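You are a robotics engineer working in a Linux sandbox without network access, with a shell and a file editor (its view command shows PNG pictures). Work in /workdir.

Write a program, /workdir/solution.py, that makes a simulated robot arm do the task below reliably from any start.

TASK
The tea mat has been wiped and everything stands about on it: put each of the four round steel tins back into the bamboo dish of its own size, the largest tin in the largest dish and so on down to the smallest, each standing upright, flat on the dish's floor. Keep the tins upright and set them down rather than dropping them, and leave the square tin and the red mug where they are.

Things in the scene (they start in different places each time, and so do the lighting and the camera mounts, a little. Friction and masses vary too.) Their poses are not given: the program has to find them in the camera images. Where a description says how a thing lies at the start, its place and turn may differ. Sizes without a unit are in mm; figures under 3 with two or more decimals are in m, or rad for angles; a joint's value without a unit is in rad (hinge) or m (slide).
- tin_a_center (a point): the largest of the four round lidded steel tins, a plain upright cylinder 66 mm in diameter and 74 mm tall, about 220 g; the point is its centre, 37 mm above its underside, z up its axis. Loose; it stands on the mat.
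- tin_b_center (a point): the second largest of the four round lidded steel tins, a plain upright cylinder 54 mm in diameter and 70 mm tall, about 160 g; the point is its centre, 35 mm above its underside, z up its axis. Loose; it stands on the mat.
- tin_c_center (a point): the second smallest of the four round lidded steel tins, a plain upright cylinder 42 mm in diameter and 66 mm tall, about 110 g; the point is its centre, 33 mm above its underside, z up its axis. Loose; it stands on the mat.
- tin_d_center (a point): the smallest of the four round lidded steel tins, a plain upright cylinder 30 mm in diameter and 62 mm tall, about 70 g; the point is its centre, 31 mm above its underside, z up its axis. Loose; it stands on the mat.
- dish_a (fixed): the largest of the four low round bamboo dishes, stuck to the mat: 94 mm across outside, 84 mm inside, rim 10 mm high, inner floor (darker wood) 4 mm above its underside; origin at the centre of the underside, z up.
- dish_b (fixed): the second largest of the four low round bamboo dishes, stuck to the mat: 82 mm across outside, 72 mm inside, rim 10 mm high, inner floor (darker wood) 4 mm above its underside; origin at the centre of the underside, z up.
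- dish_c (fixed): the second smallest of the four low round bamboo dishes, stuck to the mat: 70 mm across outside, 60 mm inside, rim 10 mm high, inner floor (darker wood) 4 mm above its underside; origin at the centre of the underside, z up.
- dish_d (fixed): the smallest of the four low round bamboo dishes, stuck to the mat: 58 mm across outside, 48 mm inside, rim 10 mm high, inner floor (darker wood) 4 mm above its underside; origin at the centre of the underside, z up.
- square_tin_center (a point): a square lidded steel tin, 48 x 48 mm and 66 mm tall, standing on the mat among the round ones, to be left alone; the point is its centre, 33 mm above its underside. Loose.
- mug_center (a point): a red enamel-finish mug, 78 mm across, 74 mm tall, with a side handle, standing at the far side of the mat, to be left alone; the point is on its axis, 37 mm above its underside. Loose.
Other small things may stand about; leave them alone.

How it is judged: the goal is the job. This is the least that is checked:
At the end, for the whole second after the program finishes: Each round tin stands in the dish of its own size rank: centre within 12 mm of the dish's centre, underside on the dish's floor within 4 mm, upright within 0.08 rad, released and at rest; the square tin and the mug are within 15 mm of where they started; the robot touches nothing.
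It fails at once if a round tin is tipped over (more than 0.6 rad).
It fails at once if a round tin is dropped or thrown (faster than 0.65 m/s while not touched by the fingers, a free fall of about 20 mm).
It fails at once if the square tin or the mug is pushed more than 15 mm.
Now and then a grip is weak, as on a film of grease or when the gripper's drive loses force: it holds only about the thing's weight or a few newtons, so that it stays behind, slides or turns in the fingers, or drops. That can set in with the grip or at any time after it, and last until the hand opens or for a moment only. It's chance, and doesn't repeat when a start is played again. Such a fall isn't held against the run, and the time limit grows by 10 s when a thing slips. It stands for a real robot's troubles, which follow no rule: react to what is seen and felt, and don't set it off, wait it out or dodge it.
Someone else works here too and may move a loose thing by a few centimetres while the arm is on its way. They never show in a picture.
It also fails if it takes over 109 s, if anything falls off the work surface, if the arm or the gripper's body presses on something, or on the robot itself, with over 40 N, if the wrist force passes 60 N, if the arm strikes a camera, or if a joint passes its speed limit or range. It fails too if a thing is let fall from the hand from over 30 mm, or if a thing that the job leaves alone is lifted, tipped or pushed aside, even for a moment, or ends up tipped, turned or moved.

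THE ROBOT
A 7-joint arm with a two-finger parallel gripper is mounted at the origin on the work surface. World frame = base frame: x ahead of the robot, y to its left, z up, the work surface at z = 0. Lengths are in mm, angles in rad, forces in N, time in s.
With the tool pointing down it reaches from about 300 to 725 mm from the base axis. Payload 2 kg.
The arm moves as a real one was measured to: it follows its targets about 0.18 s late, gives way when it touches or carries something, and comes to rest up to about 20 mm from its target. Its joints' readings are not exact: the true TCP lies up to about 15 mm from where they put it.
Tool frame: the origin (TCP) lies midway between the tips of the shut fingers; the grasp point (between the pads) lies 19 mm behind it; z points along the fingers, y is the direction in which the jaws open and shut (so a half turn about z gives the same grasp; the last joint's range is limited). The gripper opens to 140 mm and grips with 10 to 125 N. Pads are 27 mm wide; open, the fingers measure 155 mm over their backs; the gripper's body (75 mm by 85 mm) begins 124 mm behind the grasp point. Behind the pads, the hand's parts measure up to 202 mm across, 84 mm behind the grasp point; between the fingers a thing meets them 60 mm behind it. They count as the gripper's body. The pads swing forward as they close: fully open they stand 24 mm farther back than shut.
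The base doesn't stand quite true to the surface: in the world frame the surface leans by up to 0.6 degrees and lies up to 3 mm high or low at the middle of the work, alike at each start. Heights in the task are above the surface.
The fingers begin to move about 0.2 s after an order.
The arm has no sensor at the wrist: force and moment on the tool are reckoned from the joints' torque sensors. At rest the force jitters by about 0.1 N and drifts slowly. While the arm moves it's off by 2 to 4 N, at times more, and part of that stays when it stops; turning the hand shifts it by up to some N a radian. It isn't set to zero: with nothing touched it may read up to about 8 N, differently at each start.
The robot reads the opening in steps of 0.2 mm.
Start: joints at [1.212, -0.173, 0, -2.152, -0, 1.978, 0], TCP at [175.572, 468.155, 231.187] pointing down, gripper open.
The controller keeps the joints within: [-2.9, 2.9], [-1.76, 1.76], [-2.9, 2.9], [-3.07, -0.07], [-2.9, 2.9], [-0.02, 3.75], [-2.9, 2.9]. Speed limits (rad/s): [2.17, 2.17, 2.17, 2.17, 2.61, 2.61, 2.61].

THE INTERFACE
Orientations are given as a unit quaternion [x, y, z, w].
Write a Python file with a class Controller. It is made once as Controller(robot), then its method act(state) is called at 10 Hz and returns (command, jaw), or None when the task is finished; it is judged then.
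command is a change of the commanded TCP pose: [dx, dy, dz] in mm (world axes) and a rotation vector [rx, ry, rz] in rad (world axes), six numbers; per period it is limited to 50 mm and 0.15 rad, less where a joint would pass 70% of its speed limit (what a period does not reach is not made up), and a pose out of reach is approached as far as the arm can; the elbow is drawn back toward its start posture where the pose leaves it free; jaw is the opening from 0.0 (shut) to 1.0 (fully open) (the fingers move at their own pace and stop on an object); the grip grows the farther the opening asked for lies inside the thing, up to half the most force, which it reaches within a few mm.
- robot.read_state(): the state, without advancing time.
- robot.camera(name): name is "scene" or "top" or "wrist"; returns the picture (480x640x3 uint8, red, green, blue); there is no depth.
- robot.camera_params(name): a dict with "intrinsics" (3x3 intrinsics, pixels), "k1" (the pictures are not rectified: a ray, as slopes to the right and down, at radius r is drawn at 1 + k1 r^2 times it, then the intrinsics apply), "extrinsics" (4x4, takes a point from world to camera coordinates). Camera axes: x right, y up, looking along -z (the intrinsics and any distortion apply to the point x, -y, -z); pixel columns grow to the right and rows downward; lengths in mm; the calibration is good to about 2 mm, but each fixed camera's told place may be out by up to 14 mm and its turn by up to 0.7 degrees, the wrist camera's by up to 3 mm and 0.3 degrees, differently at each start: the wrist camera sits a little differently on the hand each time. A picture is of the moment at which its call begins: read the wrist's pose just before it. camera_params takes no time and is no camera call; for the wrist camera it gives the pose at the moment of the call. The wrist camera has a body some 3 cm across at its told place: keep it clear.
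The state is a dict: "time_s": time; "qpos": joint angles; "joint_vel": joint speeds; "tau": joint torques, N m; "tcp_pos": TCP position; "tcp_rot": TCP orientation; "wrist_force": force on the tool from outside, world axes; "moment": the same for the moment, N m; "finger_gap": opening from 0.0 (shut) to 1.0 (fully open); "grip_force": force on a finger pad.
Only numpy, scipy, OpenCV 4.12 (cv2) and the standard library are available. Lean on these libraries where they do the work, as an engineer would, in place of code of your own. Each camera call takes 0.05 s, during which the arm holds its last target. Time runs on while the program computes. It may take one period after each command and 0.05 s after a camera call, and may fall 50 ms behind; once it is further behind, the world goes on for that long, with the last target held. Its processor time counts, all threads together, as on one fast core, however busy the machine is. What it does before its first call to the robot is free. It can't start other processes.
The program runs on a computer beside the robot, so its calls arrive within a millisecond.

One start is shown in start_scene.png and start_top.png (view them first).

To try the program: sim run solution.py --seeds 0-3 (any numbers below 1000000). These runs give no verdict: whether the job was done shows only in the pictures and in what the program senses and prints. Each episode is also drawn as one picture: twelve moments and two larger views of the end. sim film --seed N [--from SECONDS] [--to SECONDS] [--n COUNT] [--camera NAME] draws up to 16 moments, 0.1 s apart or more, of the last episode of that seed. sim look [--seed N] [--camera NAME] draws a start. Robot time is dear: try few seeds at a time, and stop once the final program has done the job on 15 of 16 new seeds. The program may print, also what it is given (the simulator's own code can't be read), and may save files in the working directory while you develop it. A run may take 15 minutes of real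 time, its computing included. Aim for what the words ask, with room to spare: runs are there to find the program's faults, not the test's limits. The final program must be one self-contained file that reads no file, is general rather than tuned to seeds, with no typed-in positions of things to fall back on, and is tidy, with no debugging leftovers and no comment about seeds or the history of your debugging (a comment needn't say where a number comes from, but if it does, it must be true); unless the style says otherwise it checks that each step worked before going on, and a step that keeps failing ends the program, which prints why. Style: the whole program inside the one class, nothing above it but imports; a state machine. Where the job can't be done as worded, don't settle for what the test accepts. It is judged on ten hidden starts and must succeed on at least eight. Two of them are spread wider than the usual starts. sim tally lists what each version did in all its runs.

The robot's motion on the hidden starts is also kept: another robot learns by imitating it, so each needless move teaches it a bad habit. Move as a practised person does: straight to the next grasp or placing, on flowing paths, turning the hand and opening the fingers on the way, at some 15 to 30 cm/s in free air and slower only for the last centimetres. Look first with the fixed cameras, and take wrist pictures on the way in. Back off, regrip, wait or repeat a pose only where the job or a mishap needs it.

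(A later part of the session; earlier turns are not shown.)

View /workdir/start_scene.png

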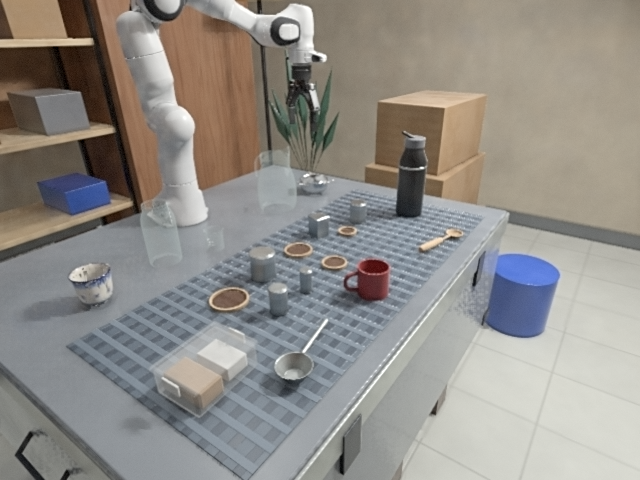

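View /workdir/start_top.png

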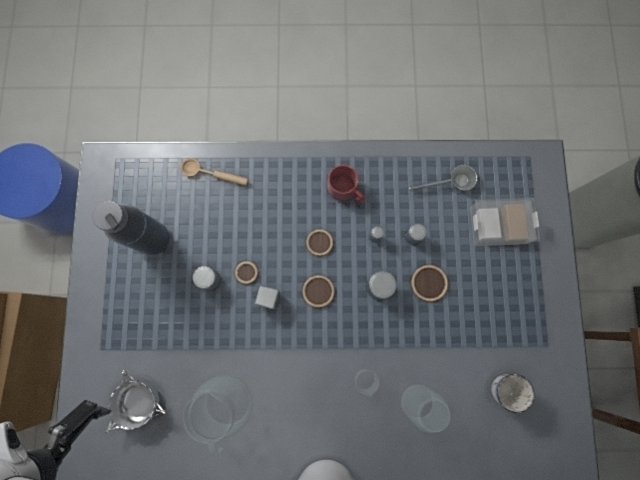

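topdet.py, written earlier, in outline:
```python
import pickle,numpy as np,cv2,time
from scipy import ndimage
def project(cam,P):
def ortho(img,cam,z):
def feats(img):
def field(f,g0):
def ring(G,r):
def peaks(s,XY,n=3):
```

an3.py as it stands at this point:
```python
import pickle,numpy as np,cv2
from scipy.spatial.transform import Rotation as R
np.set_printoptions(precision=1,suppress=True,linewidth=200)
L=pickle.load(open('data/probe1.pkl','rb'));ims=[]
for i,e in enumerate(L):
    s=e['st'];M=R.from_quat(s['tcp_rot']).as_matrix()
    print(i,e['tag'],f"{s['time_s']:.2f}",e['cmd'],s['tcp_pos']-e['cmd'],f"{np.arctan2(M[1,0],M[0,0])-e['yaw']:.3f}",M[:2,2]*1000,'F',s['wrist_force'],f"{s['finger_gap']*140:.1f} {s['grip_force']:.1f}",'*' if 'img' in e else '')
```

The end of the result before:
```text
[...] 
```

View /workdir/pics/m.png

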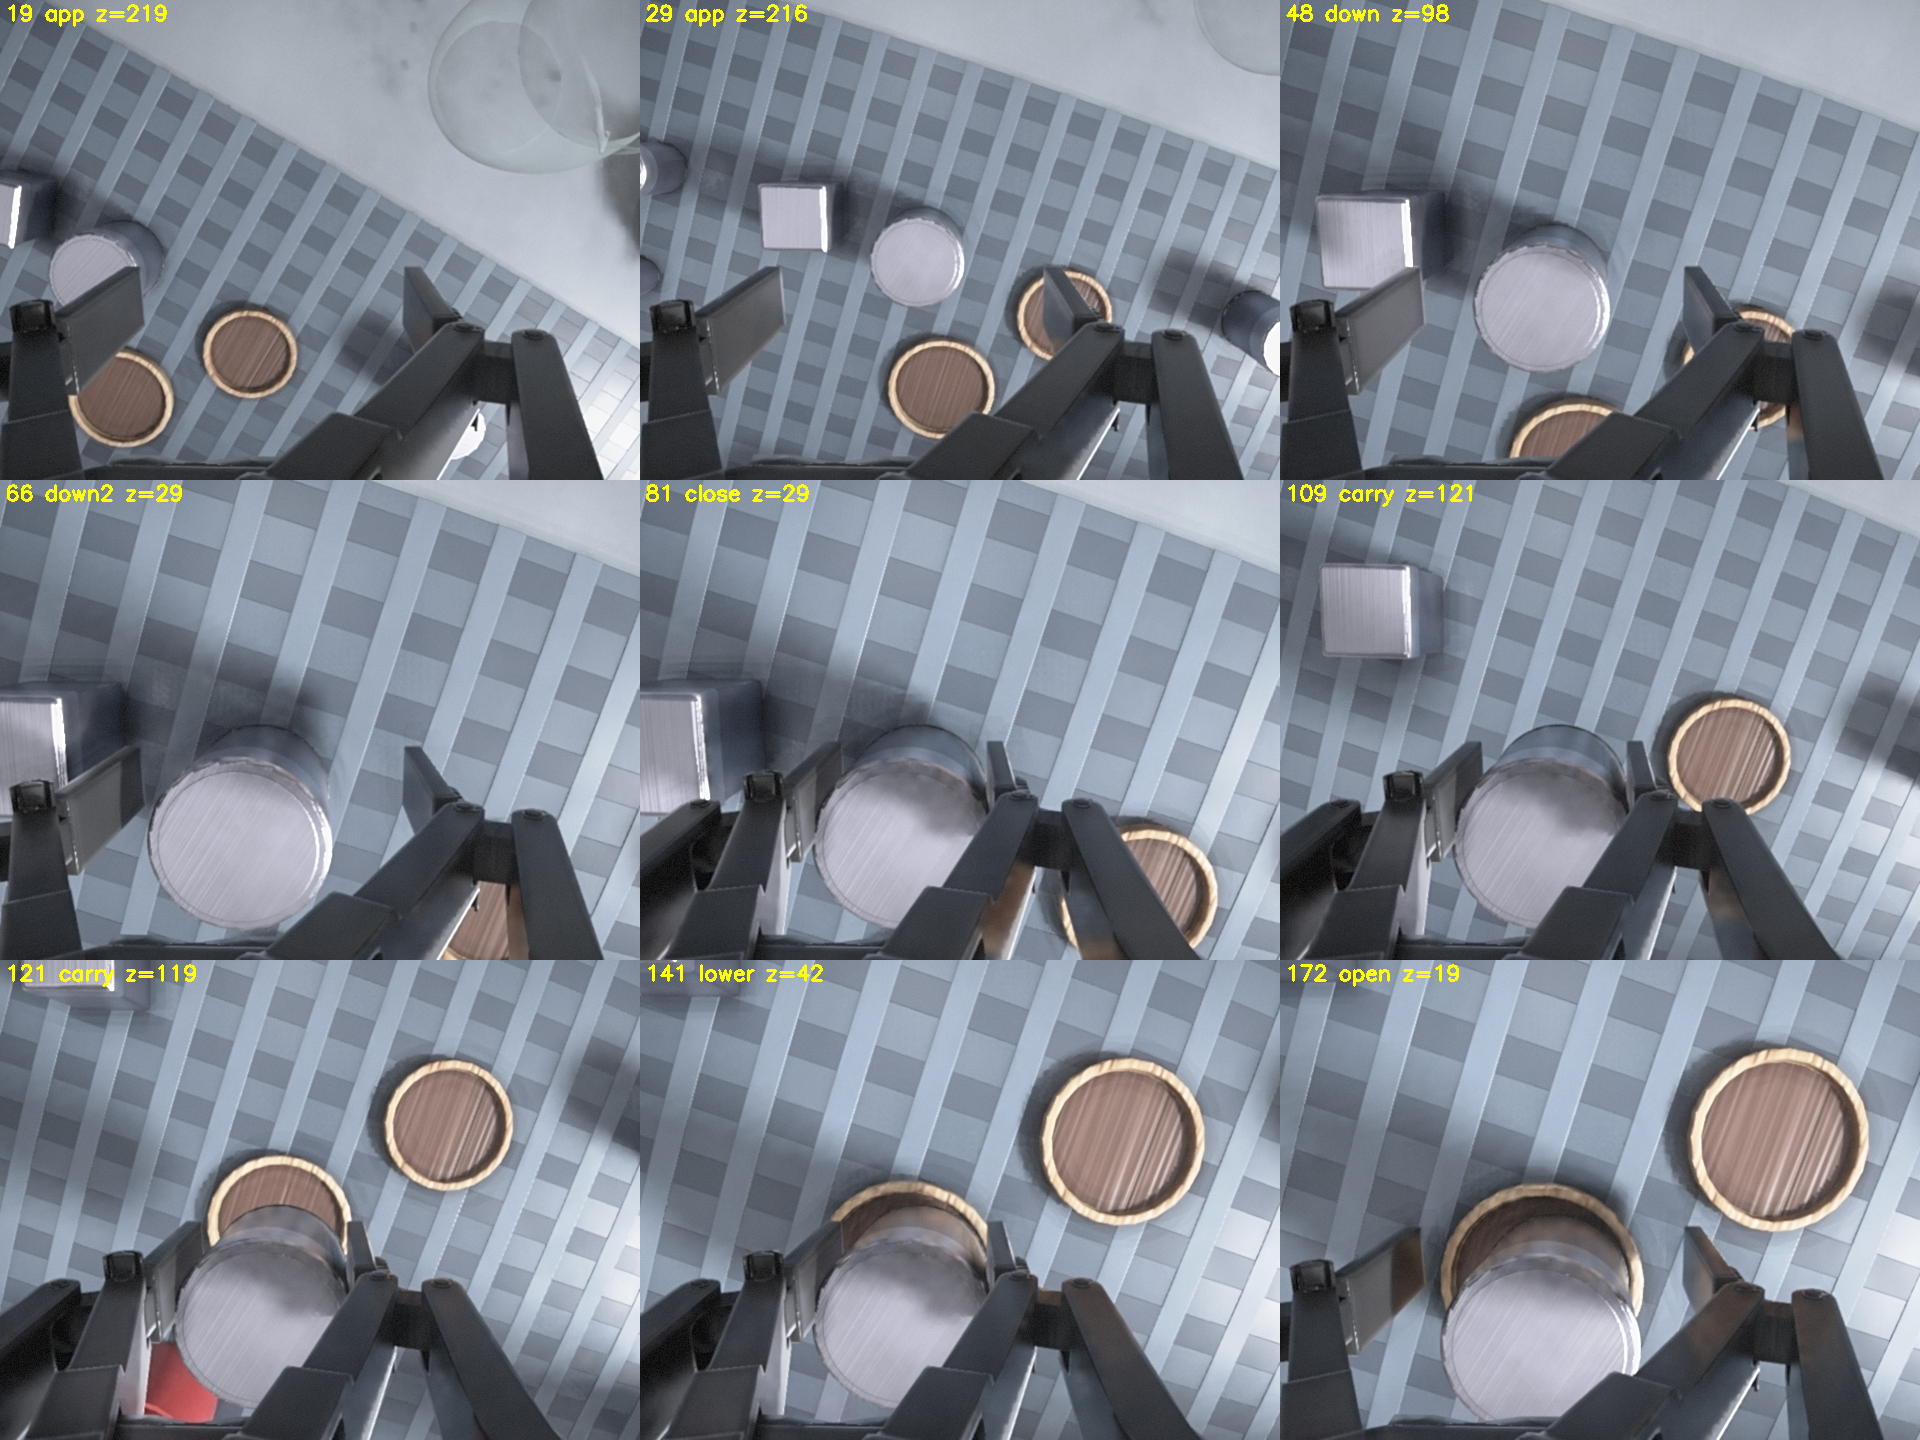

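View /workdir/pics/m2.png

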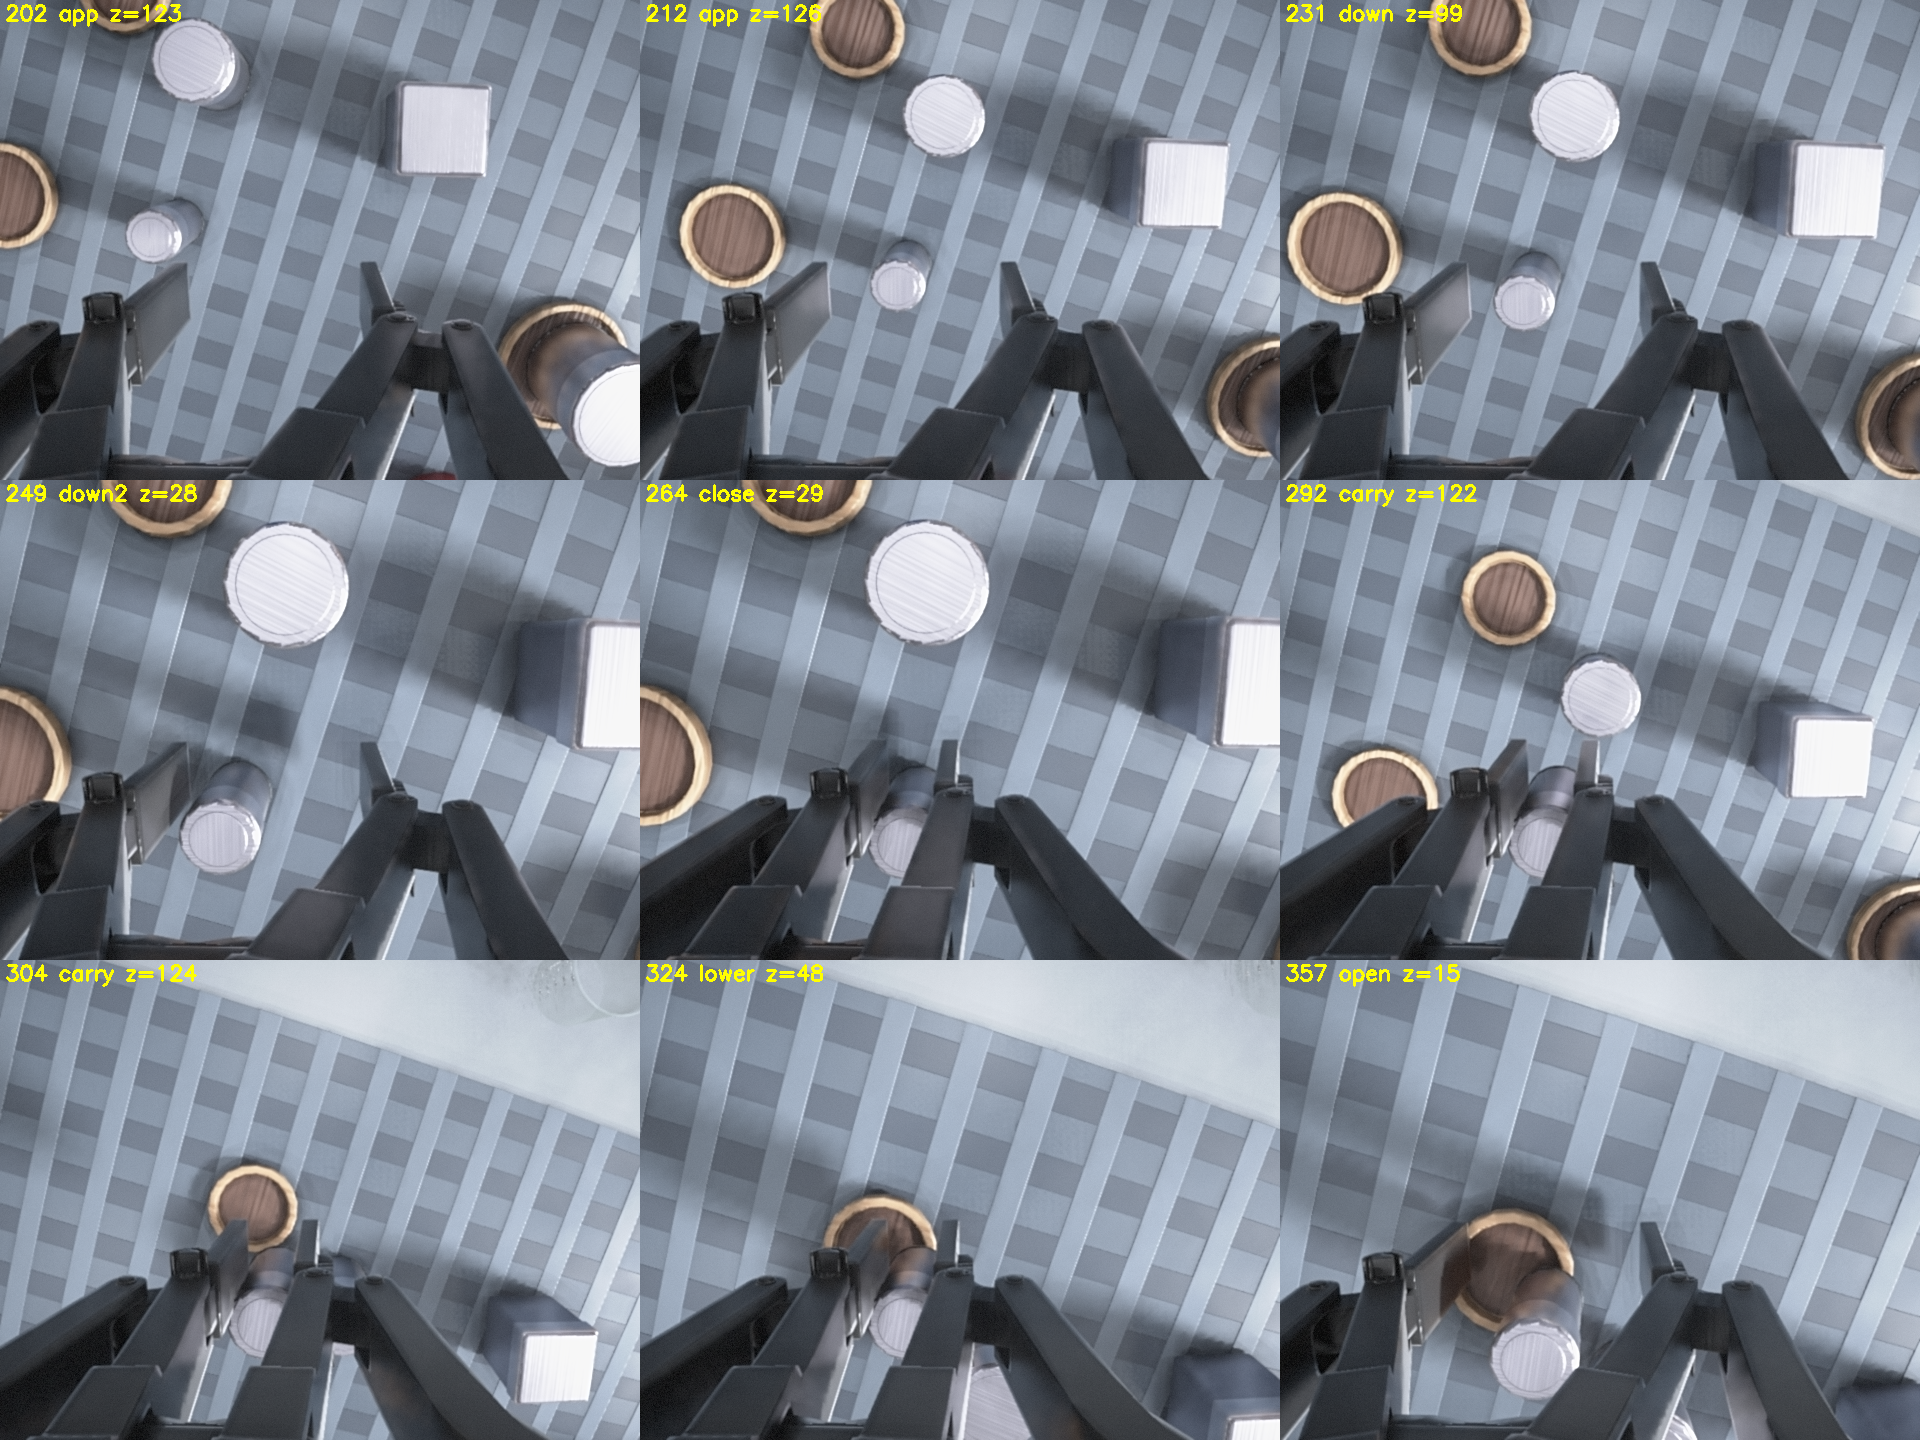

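```bash
cd /workdir; cat > wr.py <<'E'
import pickle,numpy as np,cv2,time
from scipy import ndimage,optimize
from topdet import project
np.set_printoptions(precision=1,suppress=True,linewidth=200)
cv2.setNumThreads(1)
def feature(px,kind):
    f=np.log(px.astype(np.float32)+5);w=f[...,0]-f[...,2]
    if kind=='dish': return np.clip(w,-.3,.3)+.3*f[...,1]
    return .3*f[...,1]-np.abs(w-.04)
def fit(img,cam,c,R,kind,span=5):
    eye=np.linalg.inv(cam['extrinsics'])[:3,3]
    th=np.arange(72)*np.pi/36;U=np.c_[np.cos(th),np.sin(th),0*th]
    pix=(eye[2]-c[2])/cam['intrinsics'][0,0]
    rho=np.arange(R-span,R+span+.01,.25)
    uv=project(cam,c+U[:,None]*rho[:,None])
    f=feature(cv2.remap(img,uv,None,1),kind)
    g=-ndimage.gaussian_filter1d(f,max(pix,.5)*3,axis=1,order=1,mode='nearest')*4*max(pix,.5)
    k=g.argmax(1);st=g.max(1)
    ok=(st>.02)&(k>0)&(k<len(rho)-1)&((uv>=1)&(uv<[638,478])).all((1,2))
    r=rho[k];A=np.c_[U[:,:2],np.ones(72)]
    if ok.sum()<12: return None
    rng=np.random.default_rng(0);tri=rng.choice(np.flatnonzero(ok),(150,3))
    X=(np.linalg.pinv(A[tri])@r[tri][...,None])[...,0]
    tol=.4+.5*pix
    inl=(abs(X@A.T-r)<tol)&ok
    m=inl[inl.sum(1).argmax()]
    for _ in range(2):
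        x=np.linalg.lstsq(A[m],r[m])[0];m=ok&(abs(A@x-r)<tol)
    return c+[x[0],x[1],0],x[2],m.mean(),eye
if __name__=='__main__':
  L=pickle.load(open('data/probe1.pkl','rb'))
  for name,c,R,kind,rg in (('tinA',[486,48,74],33,'tin',(19,130)),('tinD',[582,-178,62],15,'tin',(197,255)),('tinC',[488,-180,66],21,'tin',(197,300)),('dishA',[604,98,10],47,'dish',(19,182)),('dishB',[510,180,10],41,'dish',(9,182)),('dishD',[452,-250,10],29,'dish',(200,370))):
    print(name);c=np.array(c,float)
    for i in range(*rg):
        e=L[i]
        if 'img' not in e: continue
        img=np.load(e['img']);p=c.copy();t=time.time()
        for span in (14,6,4):
            o=fit(img,e['cam'],p,R,kind,span)
            if o is None:break
            p=o[0]
        if o is None: continue
        p,r,q,eye=o
        print(i,e['tag'],e['st2']['tcp_pos'],p,f'r {r:.2f} q {q:.2f}',eye+(p-eye)*R/r,round(time.time()-t,3))
E
python3 wr.py
cat > an5.py <<'E'
import pickle,numpy as np
L=pickle.load(open('data/probe1.pkl','rb'))
t=np.array([e['st']['time_s'] for e in L]);P=np.array([e['st']['tcp_pos'] for e in L]);C=np.array([e['cmd'] for e in L])
tt=np.arange(0,t[-1],.005)
V=np.gradient(P,t,axis=0)
for ramp in (0.001,.1):
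  kt=np.c_[t[1:]-.1,t[1:]-.1+ramp-1e-4].ravel();kc=np.stack([np.r_[C[:1],C[:-2]],C[:-1]],1).reshape(-1,3)
  for d in (0,.03,.06,.09,.12,.15):
    for tau in (.03,.06,.09,.12,.15,.18,.21):
      u=np.c_[[np.interp(tt-d,kt,kc[:,k]) for k in range(3)]].T
      from scipy.signal import lfilter
      a=np.exp(-.005/tau);y=lfilter([1-a],[1,-a],u-u[0],axis=0)+u[0]
      E=np.c_[[np.interp(t,tt,y[:,k]) for k in range(3)]].T-P
      r=np.sqrt((np.diff(E,axis=0)**2).mean())
      if r<.85:print(ramp,d,tau,round(r,3),round(E.std(),2))
E
python3 an5.py
```

```text
tinA
19 app [403.4 147.2 219.3] [489.8   6.9  74. ] r 33.99 q 0.17 [485.4  10.6  84.8] 0.02
24 app [464.1  60.8 217.5] [501.4  33.6  74. ] r 33.67 q 0.79 [499.3  34.2  81.3] 0.013
29 app [478.4  43.3 215.9] [502.   34.3  74. ] r 33.34 q 0.58 [501.   34.4  77.8] 0.014
33 down [478.3  43.5 216.1] [500.8  33.6  74. ] r 33.68 q 0.79 [498.9  33.9  81.4] 0.012
36 down [482.9  43.8 200.4] [500.9  34.4  74. ] r 33.59 q 0.75 [499.4  34.7  80.2] 0.012
39 down [483.   43.9 157.2] [500.6  36.   74. ] r 33.76 q 0.79 [498.6  36.3  80.9] 0.012
42 down [482.1  43.8 116.4] [500.7  37.5  74. ] r 33.77 q 0.81 [498.7  37.8  80.1] 0.012
45 down [481.6  43.5  98.3] [500.7  38.   74. ] r 33.89 q 0.74 [498.5  38.4  80.6] 0.012
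48 down [482.   43.5  98.3] [500.7  38.1  74. ] r 33.89 q 0.76 [498.4  38.4  80.6] 0.012
51 down2 [482.1  43.6  98.4] [500.6  38.   74. ] r 33.86 q 0.74 [498.5  38.3  80.3] 0.012
54 down2 [482.5  44.   89.2] [500.6  38.3  74. ] r 33.90 q 0.74 [498.3  38.6  80.4] 0.012
57 down2 [482.1  44.1  64. ] [500.9  39.4  74. ] r 33.95 q 0.74 [498.5  39.7  80. ] 0.012
60 down2 [481.9  44.1  40. ] [500.8  40.1  74. ] r 34.10 q 0.75 [498.   40.4  80.2] 0.011
63 down2 [481.8  44.   29. ] [500.9  40.3  74. ] r 34.24 q 0.72 [497.8  40.6  80.5] 0.017
66 down2 [482.   44.1  28.9] [500.8  40.2  74. ] r 34.26 q 0.72 [497.6  40.6  80.6] 0.011
71 close [482.7  44.   29. ] [498.8  49.   74. ] r 34.27 q 0.42 [495.7  49.1  80.7] 0.012
76 close [483.1  44.7  29.4] [501.2  52.3  74. ] r 32.36 q 0.31 [502.9  52.3  70.4] 0.012
81 close [483.2  44.7  29.4] [499.2  49.4  74. ] r 34.31 q 0.42 [496.   49.5  80.9] 0.013
85 lift [483.3  44.7  29.7] [499.6  49.6  74. ] r 34.45 q 0.46 [496.   49.7  81.6] 0.012
89 lift [486.5  46.8  63.5] [494.1  51.1  74. ] r 30.42 q 0.31 [500.6  51.   55.8] 0.012
93 lift [486.9  47.7 114. ] [503.7 107.6  74. ] r 28.02 q 0.10 [519.2 117.5  27. ] 0.012
97 lift [486.3  47.6 117.3] [504.8  70.2  74. ] r 32.50 q 0.12 [506.2  70.5  69.9] 0.011
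101 carry [486.4  47.9 117.4] [507.1 100.5  74. ] r 29.27 q 0.11 [518.8 106.7  39.9] 0.012
105 carry [499.9  53.8 121.9] [481.5  41.8  74. ] r 33.28 q 0.18 [481.   42.   76.3] 0.012
109 carry [531.6  64.8 121.3] [490.7  45.7  74. ] r 63.28 q 0.19 [475.6  56.3 203.6] 0.012
113 carry [566.2  78.  121. ] [484.2  14.5  74. ] r 34.10 q 0.15 [484.5  16.6  82.8] 0.012
tinD
197 app [600.1 -38.  122.9] [ 588.3 -170.    62. ] r 12.08 q 0.33 [ 602.3 -203.6   -6.9] 0.012
202 app [ 589.4 -117.1  123.2] [ 587.2 -182.4   62. ] r 12.28 q 0.21 [ 602.2 -198.5   -1.3] 0.012
212 app [ 578.3 -180.2  126.2] [ 585.1 -190.9   62. ] r 12.38 q 0.29 [ 601.5 -194.6    1.1] 0.012
216 down [ 578.6 -179.6  126. ] [ 586.5 -194.7   62. ] r 16.46 q 0.26 [ 579.6 -192.8   87.5] 0.012
219 down [ 577.4 -178.9  122.2] [ 587.1 -194.6   62. ] r 16.34 q 0.26 [ 580.6 -192.8   85.3] 0.012
222 down [ 574.6 -177.8  112.8] [ 586.4 -194.7   62. ] r 16.31 q 0.28 [ 580.1 -192.9   84.2] 0.016
225 down [ 576.  -178.1  103.4] [ 586.8 -194.2   62. ] r 16.20 q 0.28 [ 581.1 -192.7   81.8] 0.021
228 down [ 576.8 -178.1   98.9] [ 587.1 -194.    62. ] r 16.27 q 0.28 [ 581.2 -192.5   82.5] 0.012
231 down [ 577.  -177.8   98.9] [ 587.  -194.1   62. ] r 16.18 q 0.28 [ 581.4 -192.6   81.2] 0.012
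234 down2 [ 577.2 -177.5   98.7] [ 584.8 -194.1   62. ] r 16.16 q 0.29 [ 579.5 -192.7   80.9] 0.012
237 down2 [ 577.8 -177.5   88.5] [ 585.4 -189.2   62. ] r 13.30 q 0.17 [ 594.9 -191.1   29.8] 0.011
240 down2 [ 577.5 -177.5   63. ] [ 590.5 -191.9   62. ] r 18.59 q 0.12 [ 575.1 -188.5  105.7] 0.011
243 down2 [ 577.3 -177.6   39. ] [ 581.9 -188.2   62. ] r 12.47 q 0.39 [ 596.2 -191.1   20.9] 0.012
246 down2 [ 577.3 -177.6   28.4] [ 581.2 -188.2   62. ] r 12.34 q 0.36 [ 596.4 -191.2   20.6] 0.012
249 down2 [ 577.6 -177.4   28.4] [ 580.6 -192.1   62. ] r 16.19 q 0.25 [ 575.5 -190.8   76.1] 0.011
254 close [ 577.9 -177.4   28.5] [ 578.3 -173.4   62. ] r 11.88 q 0.28 [ 595.9 -173.1   11.6] 0.011
tinC
202 app [ 589.4 -117.1  123.2] [ 500.1 -196.7   66. ] r 20.66 q 0.68 [ 499.8 -198.1   61.4] 0.012
207 app [ 579.4 -169.1  125.7] [ 500.6 -194.1   66. ] r 21.39 q 0.78 [ 500.8 -193.5   71.2] 0.012
212 app [ 578.3 -180.2  126.2] [ 500.5 -193.9   66. ] r 21.26 q 0.76 [ 500.6 -193.7   69.5] 0.011
216 down [ 578.6 -179.6  126. ] [ 500.5 -194.    66. ] r 21.24 q 0.72 [ 500.6 -193.7   69.3] 0.011
219 down [ 577.4 -178.9  122.2] [ 483.7 -186.9   66. ] r 23.12 q 0.22 [ 485.9 -185.6   91.7] 0.011
222 down [ 574.6 -177.8  112.8] [ 500.9 -193.9   66. ] r 21.27 q 0.85 [ 501.  -193.6   69.5] 0.012
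225 down [ 576.  -178.1  103.4] [ 503.1 -194.3   66. ] r 15.79 q 0.14 [ 500.9 -201.1  -20.6] 0.012
228 down [ 576.8 -178.1   98.9] [ 500.8 -193.5   66. ] r 21.40 q 0.81 [ 501.  -193.1   70.8] 0.012
231 down [ 577.  -177.8   98.9] [ 500.6 -193.5   66. ] r 21.39 q 0.79 [ 500.8 -193.1   70.7] 0.012
234 down2 [ 577.2 -177.5   98.7] [ 500.9 -193.5   66. ] r 21.42 q 0.81 [ 501.1 -193.1   71.1] 0.012
237 down2 [ 577.8 -177.5   88.5] [ 484.7 -185.6   66. ] r 22.05 q 0.25 [ 486.  -185.1   77.8] 0.012
240 down2 [ 577.5 -177.5   63. ] [ 488.6 -187.9   66. ] r 24.59 q 0.19 [ 491.9 -185.9   98.5] 0.012
243 down2 [ 577.3 -177.6   39. ] [ 501.2 -191.8   66. ] r 21.44 q 0.78 [ 501.4 -191.5   70. ] 0.012
246 down2 [ 577.3 -177.6   28.4] [ 501.5 -191.7   66. ] r 21.57 q 0.76 [ 501.7 -191.2   71. ] 0.012
249 down2 [ 577.6 -177.4   28.4] [ 501.4 -191.7   66. ] r 21.53 q 0.76 [ 501.6 -191.2   70.6] 0.012
254 close [ 577.9 -177.4   28.5] [ 501.3 -191.7   66. ] r 21.43 q 0.72 [ 501.5 -191.3   69.8] 0.012
259 close [ 578.4 -177.3   28.9] [ 501.3 -191.6   66. ] r 21.51 q 0.74 [ 501.5 -191.2   70.4] 0.011
264 close [ 578.4 -177.3   28.9] [ 501.3 -191.6   66. ] r 21.48 q 0.75 [ 501.5 -191.2   70.2] 0.013
268 lift [ 578.6 -177.2   29.2] [ 501.3 -191.6   66. ] r 21.34 q 0.78 [ 501.5 -191.3   69. ] 0.013
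272 lift [ 585.7 -177.9   68.8] [ 501.2 -192.5   66. ] r 21.45 q 0.75 [ 501.5 -192.2   70.8] 0.014
276 lift [ 585.6 -177.3  118.4] [ 500.4 -193.7   66. ] r 21.16 q 0.82 [ 500.5 -193.6   68.1] 0.013
280 lift [ 585.2 -177.1  121.4] [ 484.2 -186.5   66. ] r 22.59 q 0.25 [ 486.2 -185.6   85.6] 0.012
284 carry [ 584.8 -178.   121.4] [ 500.5 -194.    66. ] r 21.15 q 0.90 [ 500.6 -193.8   68. ] 0.011
288 carry [ 569.6 -189.5  120.1] [ 500.7 -193.9   66. ] r 21.29 q 0.85 [ 500.7 -193.8   69.8] 0.01
292 carry [ 530.1 -206.8  122.2] [ 500.7 -194.4   66. ] r 21.13 q 0.86 [ 500.4 -194.5   67.8] 0.01
296 carry [ 490.7 -227.3  122.8] [ 504.3 -194.8   66. ] r 23.19 q 0.36 [ 496.9 -197.9   92.7] 0.011
dishA
19 app [403.4 147.2 219.3] [617.  104.1  10. ] r 49.63 q 0.26 [602.2 105.7  33.1] 0.011
24 app [464.1  60.8 217.5] [623.8  82.7  10. ] r 48.94 q 0.94 [614.7  82.   27.2] 0.01
29 app [478.4  43.3 215.9] [623.4  83.3  10. ] r 48.85 q 0.69 [615.3  82.   26.4] 0.011
33 down [478.3  43.5 216.1] [623.2  83.1  10. ] r 48.77 q 0.75 [615.5  81.9  25.6] 0.011
36 down [482.9  43.8 200.4] [622.9  83.8  10. ] r 48.73 q 0.76 [615.5  82.6  24.7] 0.01
39 down [483.   43.9 157.2] [623.   86.8  10. ] r 49.47 q 0.54 [612.6  85.1  28.6] 0.011
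42 down [482.1  43.8 116.4] [621.4  88.   10. ] r 48.58 q 0.39 [614.7  86.8  20.8] 0.01
45 down [481.6  43.5  98.3] [624.1  93.4  10. ] r 50.76 q 0.24 [608.6  90.3  33.2] 0.01
48 down [482.   43.5  98.3] [623.5  93.5  10. ] r 50.40 q 0.19 [609.4  90.6  31.2] 0.011
51 down2 [482.1  43.6  98.4] [621.8  91.1  10. ] r 49.40 q 0.28 [611.7  89.1  25.3] 0.01
54 down2 [482.5  44.   89.2] [623.2  89.4  10. ] r 47.62 q 0.28 [620.5  88.9  14. ] 0.01
57 down2 [482.1  44.1  64. ] [616.3  88.8  10. ] r 45.14 q 0.24 [624.7  90.4  -1.5] 0.01
60 down2 [481.9  44.1  40. ] [588.3 110.5  10. ] r 42.96 q 0.10 [604.7 116.1 -14. ] 0.01
93 lift [486.9  47.7 114. ] [605.4  33.7  10. ] r 46.20 q 0.10 [608.7  33.4   4.3] 0.01
97 lift [486.3  47.6 117.3] [603.4  41.4  10. ] r 47.00 q 0.11 [603.4  41.4  10. ] 0.01
101 carry [486.4  47.9 117.4] [582.8  40.1  10. ] r 44.10 q 0.11 [593.8  39.3 -11.8] 0.01
109 carry [531.6  64.8 121.3] [602.1  20.3  10. ] r 91.98 q 0.17 [532.2  43.5 173.8] 0.01
113 carry [566.2  78.  121. ] [620.4  84.8  10. ] r 49.76 q 0.32 [613.4  84.6  28.5] 0.01
117 carry [592.8  88.8 120.2] [621.1  87.6  10. ] r 48.26 q 0.50 [618.4  87.8  18.7] 0.01
121 carry [601.6  92.2 119.4] [620.6  87.8  10. ] r 47.86 q 0.57 [619.   87.9  16. ] 0.01
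126 lower [601.5  92.2 119.4] [621.1  87.7  10. ] r 48.28 q 0.57 [618.7  87.9  18.8] 0.01
129 lower [597.9  91.6 109.2] [620.4  88.   10. ] r 47.91 q 0.53 [618.6  88.1  16.1] 0.011
132 lower [598.3  91.9  82.3] [620.4  88.7  10. ] r 47.86 q 0.43 [618.8  88.8  15.3] 0.012
135 lower [597.9  92.   54.2] [619.2  89.4  10. ] r 47.06 q 0.42 [619.1  89.4  10.3] 0.011
138 lower [597.8  92.1  42.4] [618.1  88.9  10. ] r 45.65 q 0.43 [620.7  88.7   2.4] 0.011
141 lower [598.1  92.2  42.5] [618.3  88.9  10. ] r 45.77 q 0.44 [620.6  88.7   3. ] 0.011
160 wait [601.   93.1  35.3] [617.8  88.7  10. ] r 45.38 q 0.40 [620.8  88.5   1.1] 0.011
166 open [599.6  93.   20.5] [620.6  90.8  10. ] r 48.37 q 0.58 [618.1  90.9  16.7] 0.011
172 open [599.7  93.   19.2] [620.5  90.9  10. ] r 48.40 q 0.61 [618.   91.   16.8] 0.011
175 up [599.7  93.1  19.2] [620.6  90.9  10. ] r 48.46 q 0.60 [618.   91.   17.1] 0.011
178 up [607.1  94.2  35.2] [620.8  90.7  10. ] r 48.42 q 0.61 [618.3  90.8  17.3] 0.011
181 up [609.   94.3  85.4] [621.   89.1  10. ] r 48.43 q 0.61 [618.5  89.3  18.8] 0.011
dishB
14 app [327.8 271.2 221.8] [534.5 179.6  10. ] r 43.84 q 0.11 [517.1 183.7  38.3] 0.011
19 app [403.4 147.2 219.3] [528.6 166.1  10. ] r 42.58 q 0.97 [521.5 164.9  26.1] 0.011
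24 app [464.1  60.8 217.5] [526.3 165.2  10. ] r 41.93 q 0.60 [523.4 163.   19.6] 0.011
29 app [478.4  43.3 215.9] [526.1 165.6  10. ] r 41.75 q 0.68 [524.  163.5  17.7] 0.011
33 down [478.3  43.5 216.1] [525.9 165.5  10. ] r 41.78 q 0.69 [523.8 163.3  18. ] 0.012
36 down [482.9  43.8 200.4] [525.6 166.2  10. ] r 41.69 q 0.67 [523.8 164.3  16.9] 0.012
39 down [483.   43.9 157.2] [524.9 167.9  10. ] r 41.60 q 0.57 [523.3 166.2  15.4] 0.01
42 down [482.1  43.8 116.4] [524.3 169.4  10. ] r 41.42 q 0.39 [523.2 168.2  13.3] 0.012
45 down [481.6  43.5  98.3] [525.2 170.6  10. ] r 42.19 q 0.29 [522.1 167.2  18.9] 0.012
48 down [482.   43.5  98.3] [524.3 169.7  10. ] r 41.70 q 0.33 [522.5 167.7  15.3] 0.012
51 down2 [482.1  43.6  98.4] [522.7 168.5  10. ] r 40.28 q 0.29 [524.6 170.6   4.4] 0.012
54 down2 [482.5  44.   89.2] [525.2 170.5  10. ] r 42.41 q 0.29 [521.5 166.5  20.1] 0.012
57 down2 [482.1  44.1  64. ] [524.6 172.2  10. ] r 42.49 q 0.25 [520.8 168.   19.8] 0.01
60 down2 [481.9  44.1  40. ] [513.8 185.2  10. ] r 39.62 q 0.17 [517.2 189.8   1.1] 0.009
63 down2 [481.8  44.   29. ] [505.7 185.2  10. ] r 37.00 q 0.12 [515.5 199.7 -16.4] 0.01
66 down2 [482.   44.1  28.9] [506.8 185.7  10. ] r 38.14 q 0.12 [513.6 195.8  -8.3] 0.011
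71 close [482.7  44.   29. ] [524.5 174.1  10. ] r 41.64 q 0.49 [522.8 172.2  13.8] 0.01
76 close [483.1  44.7  29.4] [524.3 174.   10. ] r 41.73 q 0.47 [522.4 171.8  14.3] 0.012
81 close [483.2  44.7  29.4] [524.4 174.1  10. ] r 41.70 q 0.49 [522.6 172.   14.1] 0.009
85 lift [483.3  44.7  29.7] [524.6 174.2  10. ] r 41.67 q 0.49 [522.8 172.2  14. ] 0.011
89 lift [486.5  46.8  63.5] [524.7 172.5  10. ] r 41.76 q 0.49 [522.7 170.4  15. ] 0.008
93 lift [486.9  47.7 114. ] [525.5 169.2  10. ] r 42.81 q 0.50 [520.9 164.2  23.9] 0.008
97 lift [486.3  47.6 117.3] [525.3 169.2  10. ] r 42.66 q 0.54 [521.1 164.6  22.9] 0.008
101 carry [486.4  47.9 117.4] [525.5 169.1  10. ] r 42.82 q 0.53 [520.8 164.1  24.1] 0.008
105 carry [499.9  53.8 121.9] [525.6 170.   10. ] r 42.13 q 0.53 [522.9 167.   19. ] 0.009
109 carry [531.6  64.8 121.3] [524.8 170.4  10. ] r 41.79 q 0.86 [523.5 168.5  16.3] 0.008
113 carry [566.2  78.  121. ] [524.5 170.6  10. ] r 41.67 q 1.00 [524.  169.1  15.4] 0.01
117 carry [592.8  88.8 120.2] [524.3 170.8  10. ] r 41.62 q 0.99 [524.3 169.6  15. ] 0.012
121 carry [601.6  92.2 119.4] [524.2 170.8  10. ] r 41.60 q 1.00 [524.3 169.7  14.8] 0.01
126 lower [601.5  92.2 119.4] [524.2 170.8  10. ] r 41.62 q 1.00 [524.3 169.7  14.9] 0.011
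129 lower [597.9  91.6 109.2] [524.1 170.9  10. ] r 41.58 q 1.00 [524.2 169.9  14.5] 0.012
132 lower [598.3  91.9  82.3] [523.8 171.7  10. ] r 41.59 q 1.00 [523.9 170.7  14.2] 0.012
135 lower [597.9  92.   54.2] [523.6 172.7  10. ] r 41.60 q 1.00 [523.7 171.6  13.9] 0.013
138 lower [597.8  92.1  42.4] [523.4 173.1  10. ] r 41.64 q 1.00 [523.6 171.9  14. ] 0.012
141 lower [598.1  92.2  42.5] [523.4 173.1  10. ] r 41.64 q 1.00 [523.6 171.9  13.9] 0.011
160 wait [601.   93.1  35.3] [523.2 173.3  10. ] r 41.63 q 0.99 [523.3 172.2  13.8] 0.011
166 open [599.6  93.   20.5] [523.1 174.   10. ] r 41.61 q 0.96 [523.3 172.8  13.5] 0.012
172 open [599.7  93.   19.2] [523.1 173.9  10. ] r 41.64 q 0.99 [523.2 172.7  13.6] 0.012
175 up [599.7  93.1  19.2] [523.1 173.9  10. ] r 41.63 q 0.97 [523.2 172.8  13.5] 0.012
178 up [607.1  94.2  35.2] [523.3 173.7  10. ] r 41.67 q 0.99 [523.5 172.4  14. ] 0.011
181 up [609.   94.3  85.4] [523.7 172.   10. ] r 41.59 q 1.00 [523.9 170.9  14.2] 0.011
dishD
207 app [ 579.4 -169.1  125.7] [ 462.4 -266.6   10. ] r 30.52 q 0.57 [ 464.7 -261.5   26.9] 0.012
212 app [ 578.3 -180.2  126.2] [ 462.6 -266.5   10. ] r 30.45 q 0.62 [ 464.7 -262.    26.2] 0.012
216 down [ 578.6 -179.6  126. ] [ 463.6 -268.3   10. ] r 29.66 q 0.36 [ 464.5 -266.2   17.6] 0.009
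219 down [ 577.4 -178.9  122.2] [ 462.7 -266.6   10. ] r 30.33 q 0.64 [ 464.7 -262.5   24.7] 0.012
222 down [ 574.6 -177.8  112.8] [ 462.4 -266.3   10. ] r 30.55 q 0.60 [ 464.7 -261.6   26.6] 0.012
225 down [ 576.  -178.1  103.4] [ 462.6 -266.2   10. ] r 30.44 q 0.57 [ 464.9 -261.8   25.1] 0.011
228 down [ 576.8 -178.1   98.9] [ 462.5 -266.    10. ] r 30.62 q 0.58 [ 465.  -261.1   26.6] 0.012
231 down [ 577.  -177.8   98.9] [ 462.1 -266.    10. ] r 30.76 q 0.54 [ 464.9 -260.8   28. ] 0.012
234 down2 [ 577.2 -177.5   98.7] [ 463.2 -267.6   10. ] r 29.75 q 0.25 [ 464.4 -265.2   17.9] 0.01
237 down2 [ 577.8 -177.5   88.5] [ 462.5 -265.7   10. ] r 30.63 q 0.51 [ 465.1 -260.8   26.1] 0.008
240 down2 [ 577.5 -177.5   63. ] [ 462.9 -265.    10. ] r 30.66 q 0.51 [ 465.5 -260.    25.1] 0.009
243 down2 [ 577.3 -177.6   39. ] [ 462.9 -264.1   10. ] r 30.92 q 0.46 [ 465.9 -258.5   25.8] 0.012
246 down2 [ 577.3 -177.6   28.4] [ 463.  -263.8   10. ] r 30.94 q 0.43 [ 466.1 -258.1   25.3] 0.012
249 down2 [ 577.6 -177.4   28.4] [ 463.  -263.8   10. ] r 30.95 q 0.42 [ 466.1 -258.2   25.4] 0.012
272 lift [ 585.7 -177.9   68.8] [ 462.6 -264.7   10. ] r 30.91 q 0.42 [ 465.8 -259.2   27.5] 0.012
276 lift [ 585.6 -177.3  118.4] [ 462.3 -266.2   10. ] r 30.50 q 0.54 [ 464.8 -261.6   26.3] 0.012
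280 lift [ 585.2 -177.1  121.4] [ 462.7 -268.    10. ] r 30.17 q 0.33 [ 464.7 -264.4   23. ] 0.012
284 carry [ 584.8 -178.   121.4] [ 462.7 -267.9   10. ] r 30.08 q 0.25 [ 464.5 -264.6   22. ] 0.012
288 carry [ 569.6 -189.5  120.1] [ 463.  -266.6   10. ] r 30.02 q 0.79 [ 464.2 -263.9   21.4] 0.012
292 carry [ 530.1 -206.8  122.2] [ 463.4 -267.    10. ] r 29.89 q 1.00 [ 463.4 -265.2   20. ] 0.012
296 carry [ 490.7 -227.3  122.8] [ 463.8 -267.    10. ] r 29.82 q 1.00 [ 462.8 -265.9   19.3] 0.014
300 carry [ 462.  -241.4  123.2] [ 463.9 -267.    10. ] r 29.83 q 0.92 [ 462.  -266.3   19.4] 0.014
304 carry [ 453.5 -244.7  123.6] [ 463.9 -267.    10. ] r 29.81 q 0.85 [ 461.8 -266.5   19.2] 0.011
309 lower [ 453.  -245.8  123.2] [ 463.9 -267.    10. ] r 29.83 q 0.81 [ 461.7 -266.4   19.4] 0.012
312 lower [ 450.7 -245.4  114.3] [ 464.  -266.6   10. ] r 29.81 q 0.75 [ 461.8 -266.1   18.9] 0.013
315 lower [ 448.9 -245.    87.7] [ 464.6 -265.7   10. ] r 29.84 q 0.72 [ 462.3 -265.2   18.5] 0.011
318 lower [ 448.3 -245.6   59.7] [ 465.2 -264.5   10. ] r 29.85 q 0.67 [ 462.8 -263.9   17.8] 0.011
321 lower [ 448.2 -245.9   47.5] [ 465.4 -262.1   10. ] r 30.79 q 0.35 [ 460.5 -261.1   25.3] 0.008
324 lower [ 448.4 -245.9   47.5] [ 462.5 -250.8   10. ] r 32.10 q 0.10 [ 454.7 -250.2   35.4] 0.008
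345 wait [ 451.6 -247.5   36.6] [ 464.6 -254.1   10. ] r 28.91 q 0.19 [ 464.9 -254.1    9.2] 0.008
351 open [ 448.  -245.7   17.4] [ 465.9 -264.2   10. ] r 30.47 q 0.47 [ 461.8 -263.2   21.2] 0.012
357 open [ 447.9 -245.5   15.1] [ 465.9 -263.8   10. ] r 30.44 q 0.51 [ 461.9 -262.9   20.9] 0.014
360 up [ 447.9 -245.5   15.1] [ 466.  -263.5   10. ] r 30.44 q 0.54 [ 462.  -262.6   20.9] 0.01
363 up [ 454.7 -248.7   32. ] [ 466.  -263.9   10. ] r 30.07 q 0.62 [ 463.1 -263.3   18.7] 0.01
366 up [ 456.9 -249.    83.6] [ 465.1 -265.2   10. ] r 29.94 q 0.74 [ 462.6 -264.7   19.3] 0.01
Traceback (most recent call last):
  File "/workdir/wr.py", line 35, in <module>
    e=L[i]
      ~^^^
IndexError: list index out of range
```

```bash
cd /workdir; sed -i 's/if r<.85:print/print/' an5.py; python3 an5.py | sort -k4 -n | head; python3 an3.py | sed -n '250,272p;325,362p'; sim film --seed 4 --from 8 --to 19 --n 4 --camera scene
```

```text
0.1 0.15 0.09 0.901 4.69
0.1 0.12 0.12 0.915 4.69
0.1 0.12 0.09 0.928 4.62
0.001 0.15 0.12 0.939 4.61
0.1 0.15 0.12 0.947 5.1
0.001 0.15 0.15 0.96 4.78
0.1 0.09 0.12 0.962 4.63
0.1 0.15 0.06 0.966 4.62
0.1 0.09 0.15 0.969 4.71
0.1 0.12 0.15 0.972 5.1
249 down2 28.02 [ 582. -178.   30.] [-4.4  0.6 -1.6] -0.006 [-19.9  -2. ] F [-3.1  2.7  1.3] 75.0 0.0 *
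250 close 28.17 [ 582. -178.   30.] [-4.4  0.7 -1.6] -0.006 [-19.8  -1.6] F [-3.4  2.7  1.1] 75.0 0.0 
251 close 28.27 [ 582. -178.   30.] [-4.4  0.8 -1.6] -0.006 [-19.7  -1.4] F [-3.1  2.6  0.9] 75.0 0.0 
252 close 28.37 [ 582. -178.   30.] [-4.3  0.8 -1.6] -0.006 [-19.6  -1.1] F [-3.3  2.5  1.1] 75.0 0.0 
253 close 28.47 [ 582. -178.   30.] [-4.1  0.7 -1.5] -0.006 [-19.   -1.1] F [-3.2  2.   0.7] 52.7 0.0 
254 close 28.57 [ 582. -178.   30.] [-4.1  0.6 -1.5] -0.006 [-18.7  -1. ] F [-3.7  2.7  2.8] 27.7 2.2 *
255 close 28.72 [ 582. -178.   30.] [-3.6  0.7 -1.1] -0.006 [-17.3  -1. ] F [-3.6  1.9  0.8] 24.5 57.0 
256 close 28.82 [ 582. -178.   30.] [-3.6  0.7 -1.1] -0.006 [-17.3  -0.8] F [-3.4  2.   0.9] 24.5 57.0 
257 close 28.92 [ 582. -178.   30.] [-3.6  0.7 -1.1] -0.006 [-17.2  -0.7] F [-3.6  1.9  1.2] 24.5 57.1 
258 close 29.02 [ 582. -178.   30.] [-3.6  0.7 -1.1] -0.006 [-17.2  -0.5] F [-3.5  2.   1.3] 24.5 57.1 
259 close 29.12 [ 582. -178.   30.] [-3.6  0.7 -1.1] -0.006 [-17.1  -0.3] F [-3.5  2.1  1.4] 24.5 57.1 *
260 close 29.27 [ 582. -178.   30.] [-3.6  0.7 -1.1] -0.006 [-17.  -0.] F [-3.5  2.1  1.4] 24.5 57.1 
261 close 29.37 [ 582. -178.   30.] [-3.6  0.7 -1.1] -0.007 [-17.    0.1] F [-3.5  2.   1.5] 24.5 57.1 
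262 close 29.47 [ 582. -178.   30.] [-3.6  0.7 -1.1] -0.007 [-17.    0.2] F [-3.5  2.1  1.4] 24.5 57.1 
263 close 29.57 [ 582. -178.   30.] [-3.6  0.7 -1.1] -0.007 [-16.9   0.4] F [-3.7  2.   1.4] 24.5 57.1 
264 close 29.67 [ 582. -178.   30.] [-3.6  0.7 -1.1] -0.007 [-16.9   0.5] F [-3.7  1.9  1.5] 24.5 57.1 *
265 lift 29.82 [ 582.  -178.    32.8] [-3.6  0.7 -3.9] -0.007 [-16.8   0.7] F [-3.7  2.   1.5] 24.5 57.1 
266 lift 29.92 [ 582.  -178.    40.4] [ -3.6   0.7 -11.5] -0.007 [-16.8   0.8] F [-3.7  1.9  1.5] 24.5 57.1 
267 lift 30.02 [ 582.  -178.    51.6] [ -3.6   0.7 -22.7] -0.007 [-16.7   0.9] F [-3.7  1.9  1.3] 24.5 57.1 
268 lift 30.12 [ 582.  -178.    65.2] [ -3.4   0.8 -36. ] -0.007 [-16.1   1. ] F [-3.9  2.1 -1.2] 24.5 57.0 *
269 lift 30.27 [ 582. -178.   80.] [ -0.1   0.5 -45.3] -0.006 [-7.  -1.2] F [-2.7  3.1 -2.9] 24.5 57.0 
270 lift 30.37 [ 582.  -178.    94.8] [  2.2   0.1 -52.6] -0.006 [-0.6 -2.7] F [-2.6  3.7 -4.7] 24.5 57.0 
271 lift 30.47 [ 582.  -178.   108.4] [  3.    0.1 -54.6] -0.006 [ 0.7 -2.4] F [-2.8  4.  -5. ] 24.5 57.0 
324 lower 36.47 [ 452. -250.   50.] [-3.6  4.1 -2.5] -0.013 [-17.9  10.6] F [-3.4  3.8 -0.6] 24.5 57.0 *
325 touch 36.62 [ 452. -250.   48.] [-3.5  4.2 -0.5] -0.013 [-17.8  10.8] F [-3.5  3.8 -0.6] 24.5 57.0 
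326 touch 36.72 [ 452. -250.   46.] [-3.5  4.2  1.5] -0.013 [-17.8  10.8] F [-3.5  3.8 -0.7] 24.5 57.0 
327 touch 36.82 [ 452. -250.   44.] [-3.4  4.1  3.5] -0.013 [-17.2  10.7] F [-3.6  3.9 -0.5] 24.5 57.0 
328 touch 36.92 [ 452. -250.   42.] [-3.2  4.   4.8] -0.013 [-16.4  10.2] F [-3.3  3.9 -0.6] 24.5 57.0 
329 touch 37.02 [ 452. -250.   40.] [-3.2  4.   5.3] -0.013 [-16.1  10.1] F [-3.   3.8 -0.4] 24.5 57.0 
330 touch 37.12 [ 452. -250.   38.] [-3.4  4.1  5.2] -0.013 [-16.2  10. ] F [-3.1  3.4 -1.4] 24.5 57.0 
331 touch 37.22 [ 452. -250.   36.] [-3.5  4.1  4.9] -0.013 [-16.5  10.1] F [-3.2  3.4 -1.7] 24.5 57.0 
332 touch 37.32 [ 452. -250.   34.] [-3.5  4.1  4.7] -0.013 [-16.7  10.1] F [-3.5  3.5 -1.5] 24.5 57.0 
333 touch 37.42 [ 452. -250.   32.] [-3.4  4.   4.9] -0.013 [-16.6   9.9] F [-3.8  4.5  3.3] 24.5 57.6 
334 touch 37.52 [ 452. -250.   30.] [-2.9  3.8  7. ] -0.013 [-15.2   9.3] F [-3.8  3.9  1. ] 24.5 57.2 
335 touch 37.62 [ 452. -250.   28.] [-2.7  3.6  9. ] -0.013 [-14.2   8.9] F [-4.   4.3  2.1] 24.5 57.2 
336 touch 37.72 [ 452. -250.   26.] [-2.4  3.5 10.9] -0.013 [-13.1   8.4] F [-4.3  4.4  3.1] 24.5 57.3 
337 touch 37.82 [ 452. -250.   24.] [-2.1  3.4 12.9] -0.013 [-11.8   7.8] F [-4.4  4.3  3.9] 24.5 57.5 
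338 touch 37.92 [ 452. -250.   22.] [-1.7  3.2 14.8] -0.013 [-10.6   7.2] F [-4.9  4.2  5. ] 24.5 57.6 
339 touch 38.02 [ 452. -250.   20.] [-1.4  3.1 16.8] -0.013 [-9.4  6.7] F [-5.4  4.3  6.4] 24.5 57.7 
340 touch 38.12 [ 452. -250.   18.] [-1.1  2.9 18.7] -0.013 [-8.2  6.1] F [-5.7  4.3  7.9] 24.5 57.9 
341 wait 38.22 [ 452. -250.   18.] [-0.8  2.8 18.7] -0.012 [-7.   5.5] F [-5.8  4.1  9.1] 24.5 58.0 
342 wait 38.32 [ 452. -250.   18.] [-0.5  2.6 18.6] -0.012 [-5.8  5. ] F [-6.2  4.1 10.4] 24.5 58.1 
343 wait 38.42 [ 452. -250.   18.] [-0.4  2.5 18.6] -0.012 [-5.2  4.7] F [-6.1  4.  10.6] 24.5 58.1 
344 wait 38.52 [ 452. -250.   18.] [-0.4  2.5 18.6] -0.012 [-5.2  4.8] F [-6.1  4.  10.5] 24.5 58.1 
345 wait 38.62 [ 452. -250.   18.] [-0.4  2.5 18.6] -0.012 [-5.1  4.9] F [-6.1  4.  10.6] 24.5 58.1 *
346 open 38.77 [ 452. -250.   18.] [-0.4  2.5 18.6] -0.012 [-5.1  4.9] F [-6.   4.1 10.4] 24.5 58.1 
347 open 38.87 [ 452. -250.   18.] [-0.4  2.5 18.6] -0.012 [-5.1  5. ] F [-6.1  4.  10.4] 24.5 58.1 
348 open 38.97 [ 452. -250.   18.] [-0.4  2.5 18.6] -0.012 [-5.  5.] F [-6.1  4.  10.3] 24.5 58.1 
349 open 39.07 [ 452. -250.   18.] [-0.9  2.7 14. ] -0.012 [-5.4  4.9] F [-2.1  2.8  0.4] 46.8 0.0 
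350 open 39.17 [ 452. -250.   18.] [-2.9  3.7  5.4] -0.012 [-11.2   7.5] F [-2.5  3.6 -0.2] 71.8 0.0 
351 open 39.27 [ 452. -250.   18.] [-4.   4.3 -0.6] -0.012 [-15.6   9.6] F [-3.2  2.6 -0.2] 75.0 0.0 *
352 open 39.42 [ 452. -250.   18.] [-4.5  4.6 -3. ] -0.012 [-17.4  10.4] F [-3.7  2.7  0.2] 75.0 0.0 
353 open 39.52 [ 452. -250.   18.] [-4.2  4.5 -3. ] -0.012 [-16.8  10.2] F [-3.5  2.8 -0.1] 75.0 0.0 
354 open 39.62 [ 452. -250.   18.] [-4.2  4.5 -2.9] -0.012 [-16.6  10.1] F [-3.5  2.7  0. ] 75.0 0.0 
355 open 39.72 [ 452. -250.   18.] [-4.1  4.5 -2.9] -0.012 [-16.5  10.2] F [-3.5  2.7 -0.1] 75.0 0.0 
356 open 39.82 [ 452. -250.   18.] [-4.1  4.5 -2.9] -0.012 [-16.5  10.2] F [-3.5  2.8 -0. ] 75.0 0.0 
357 open 39.92 [ 452. -250.   18.] [-4.1  4.5 -2.9] -0.012 [-16.4  10.3] F [-3.6  2.8 -0. ] 75.0 0.0 *
358 up 40.07 [ 452.  -250.    21.1] [-4.1  4.5 -6.1] -0.012 [-16.4  10.3] F [-3.6  2.8 -0.1] 75.0 0.0 
359 up 40.17 [ 452.  -250.    29.6] [ -4.1   4.5 -14.6] -0.012 [-16.4  10.4] F [-3.5  2.8 -0.1] 75.0 0.0 
360 up 40.27 [ 452.  -250.    42.2] [ -4.1   4.5 -27.1] -0.012 [-16.3  10.4] F [-3.7  2.9 -0.2] 75.0 0.0 *
361 up 40.42 [ 452.  -250.    57.4] [ -1.9   3.5 -39.9] -0.012 [-11.5   7.9] F [-4.7  2.8 -1.6] 75.0 0.0 
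picture: /workdir/pics/part_0_4.png
```

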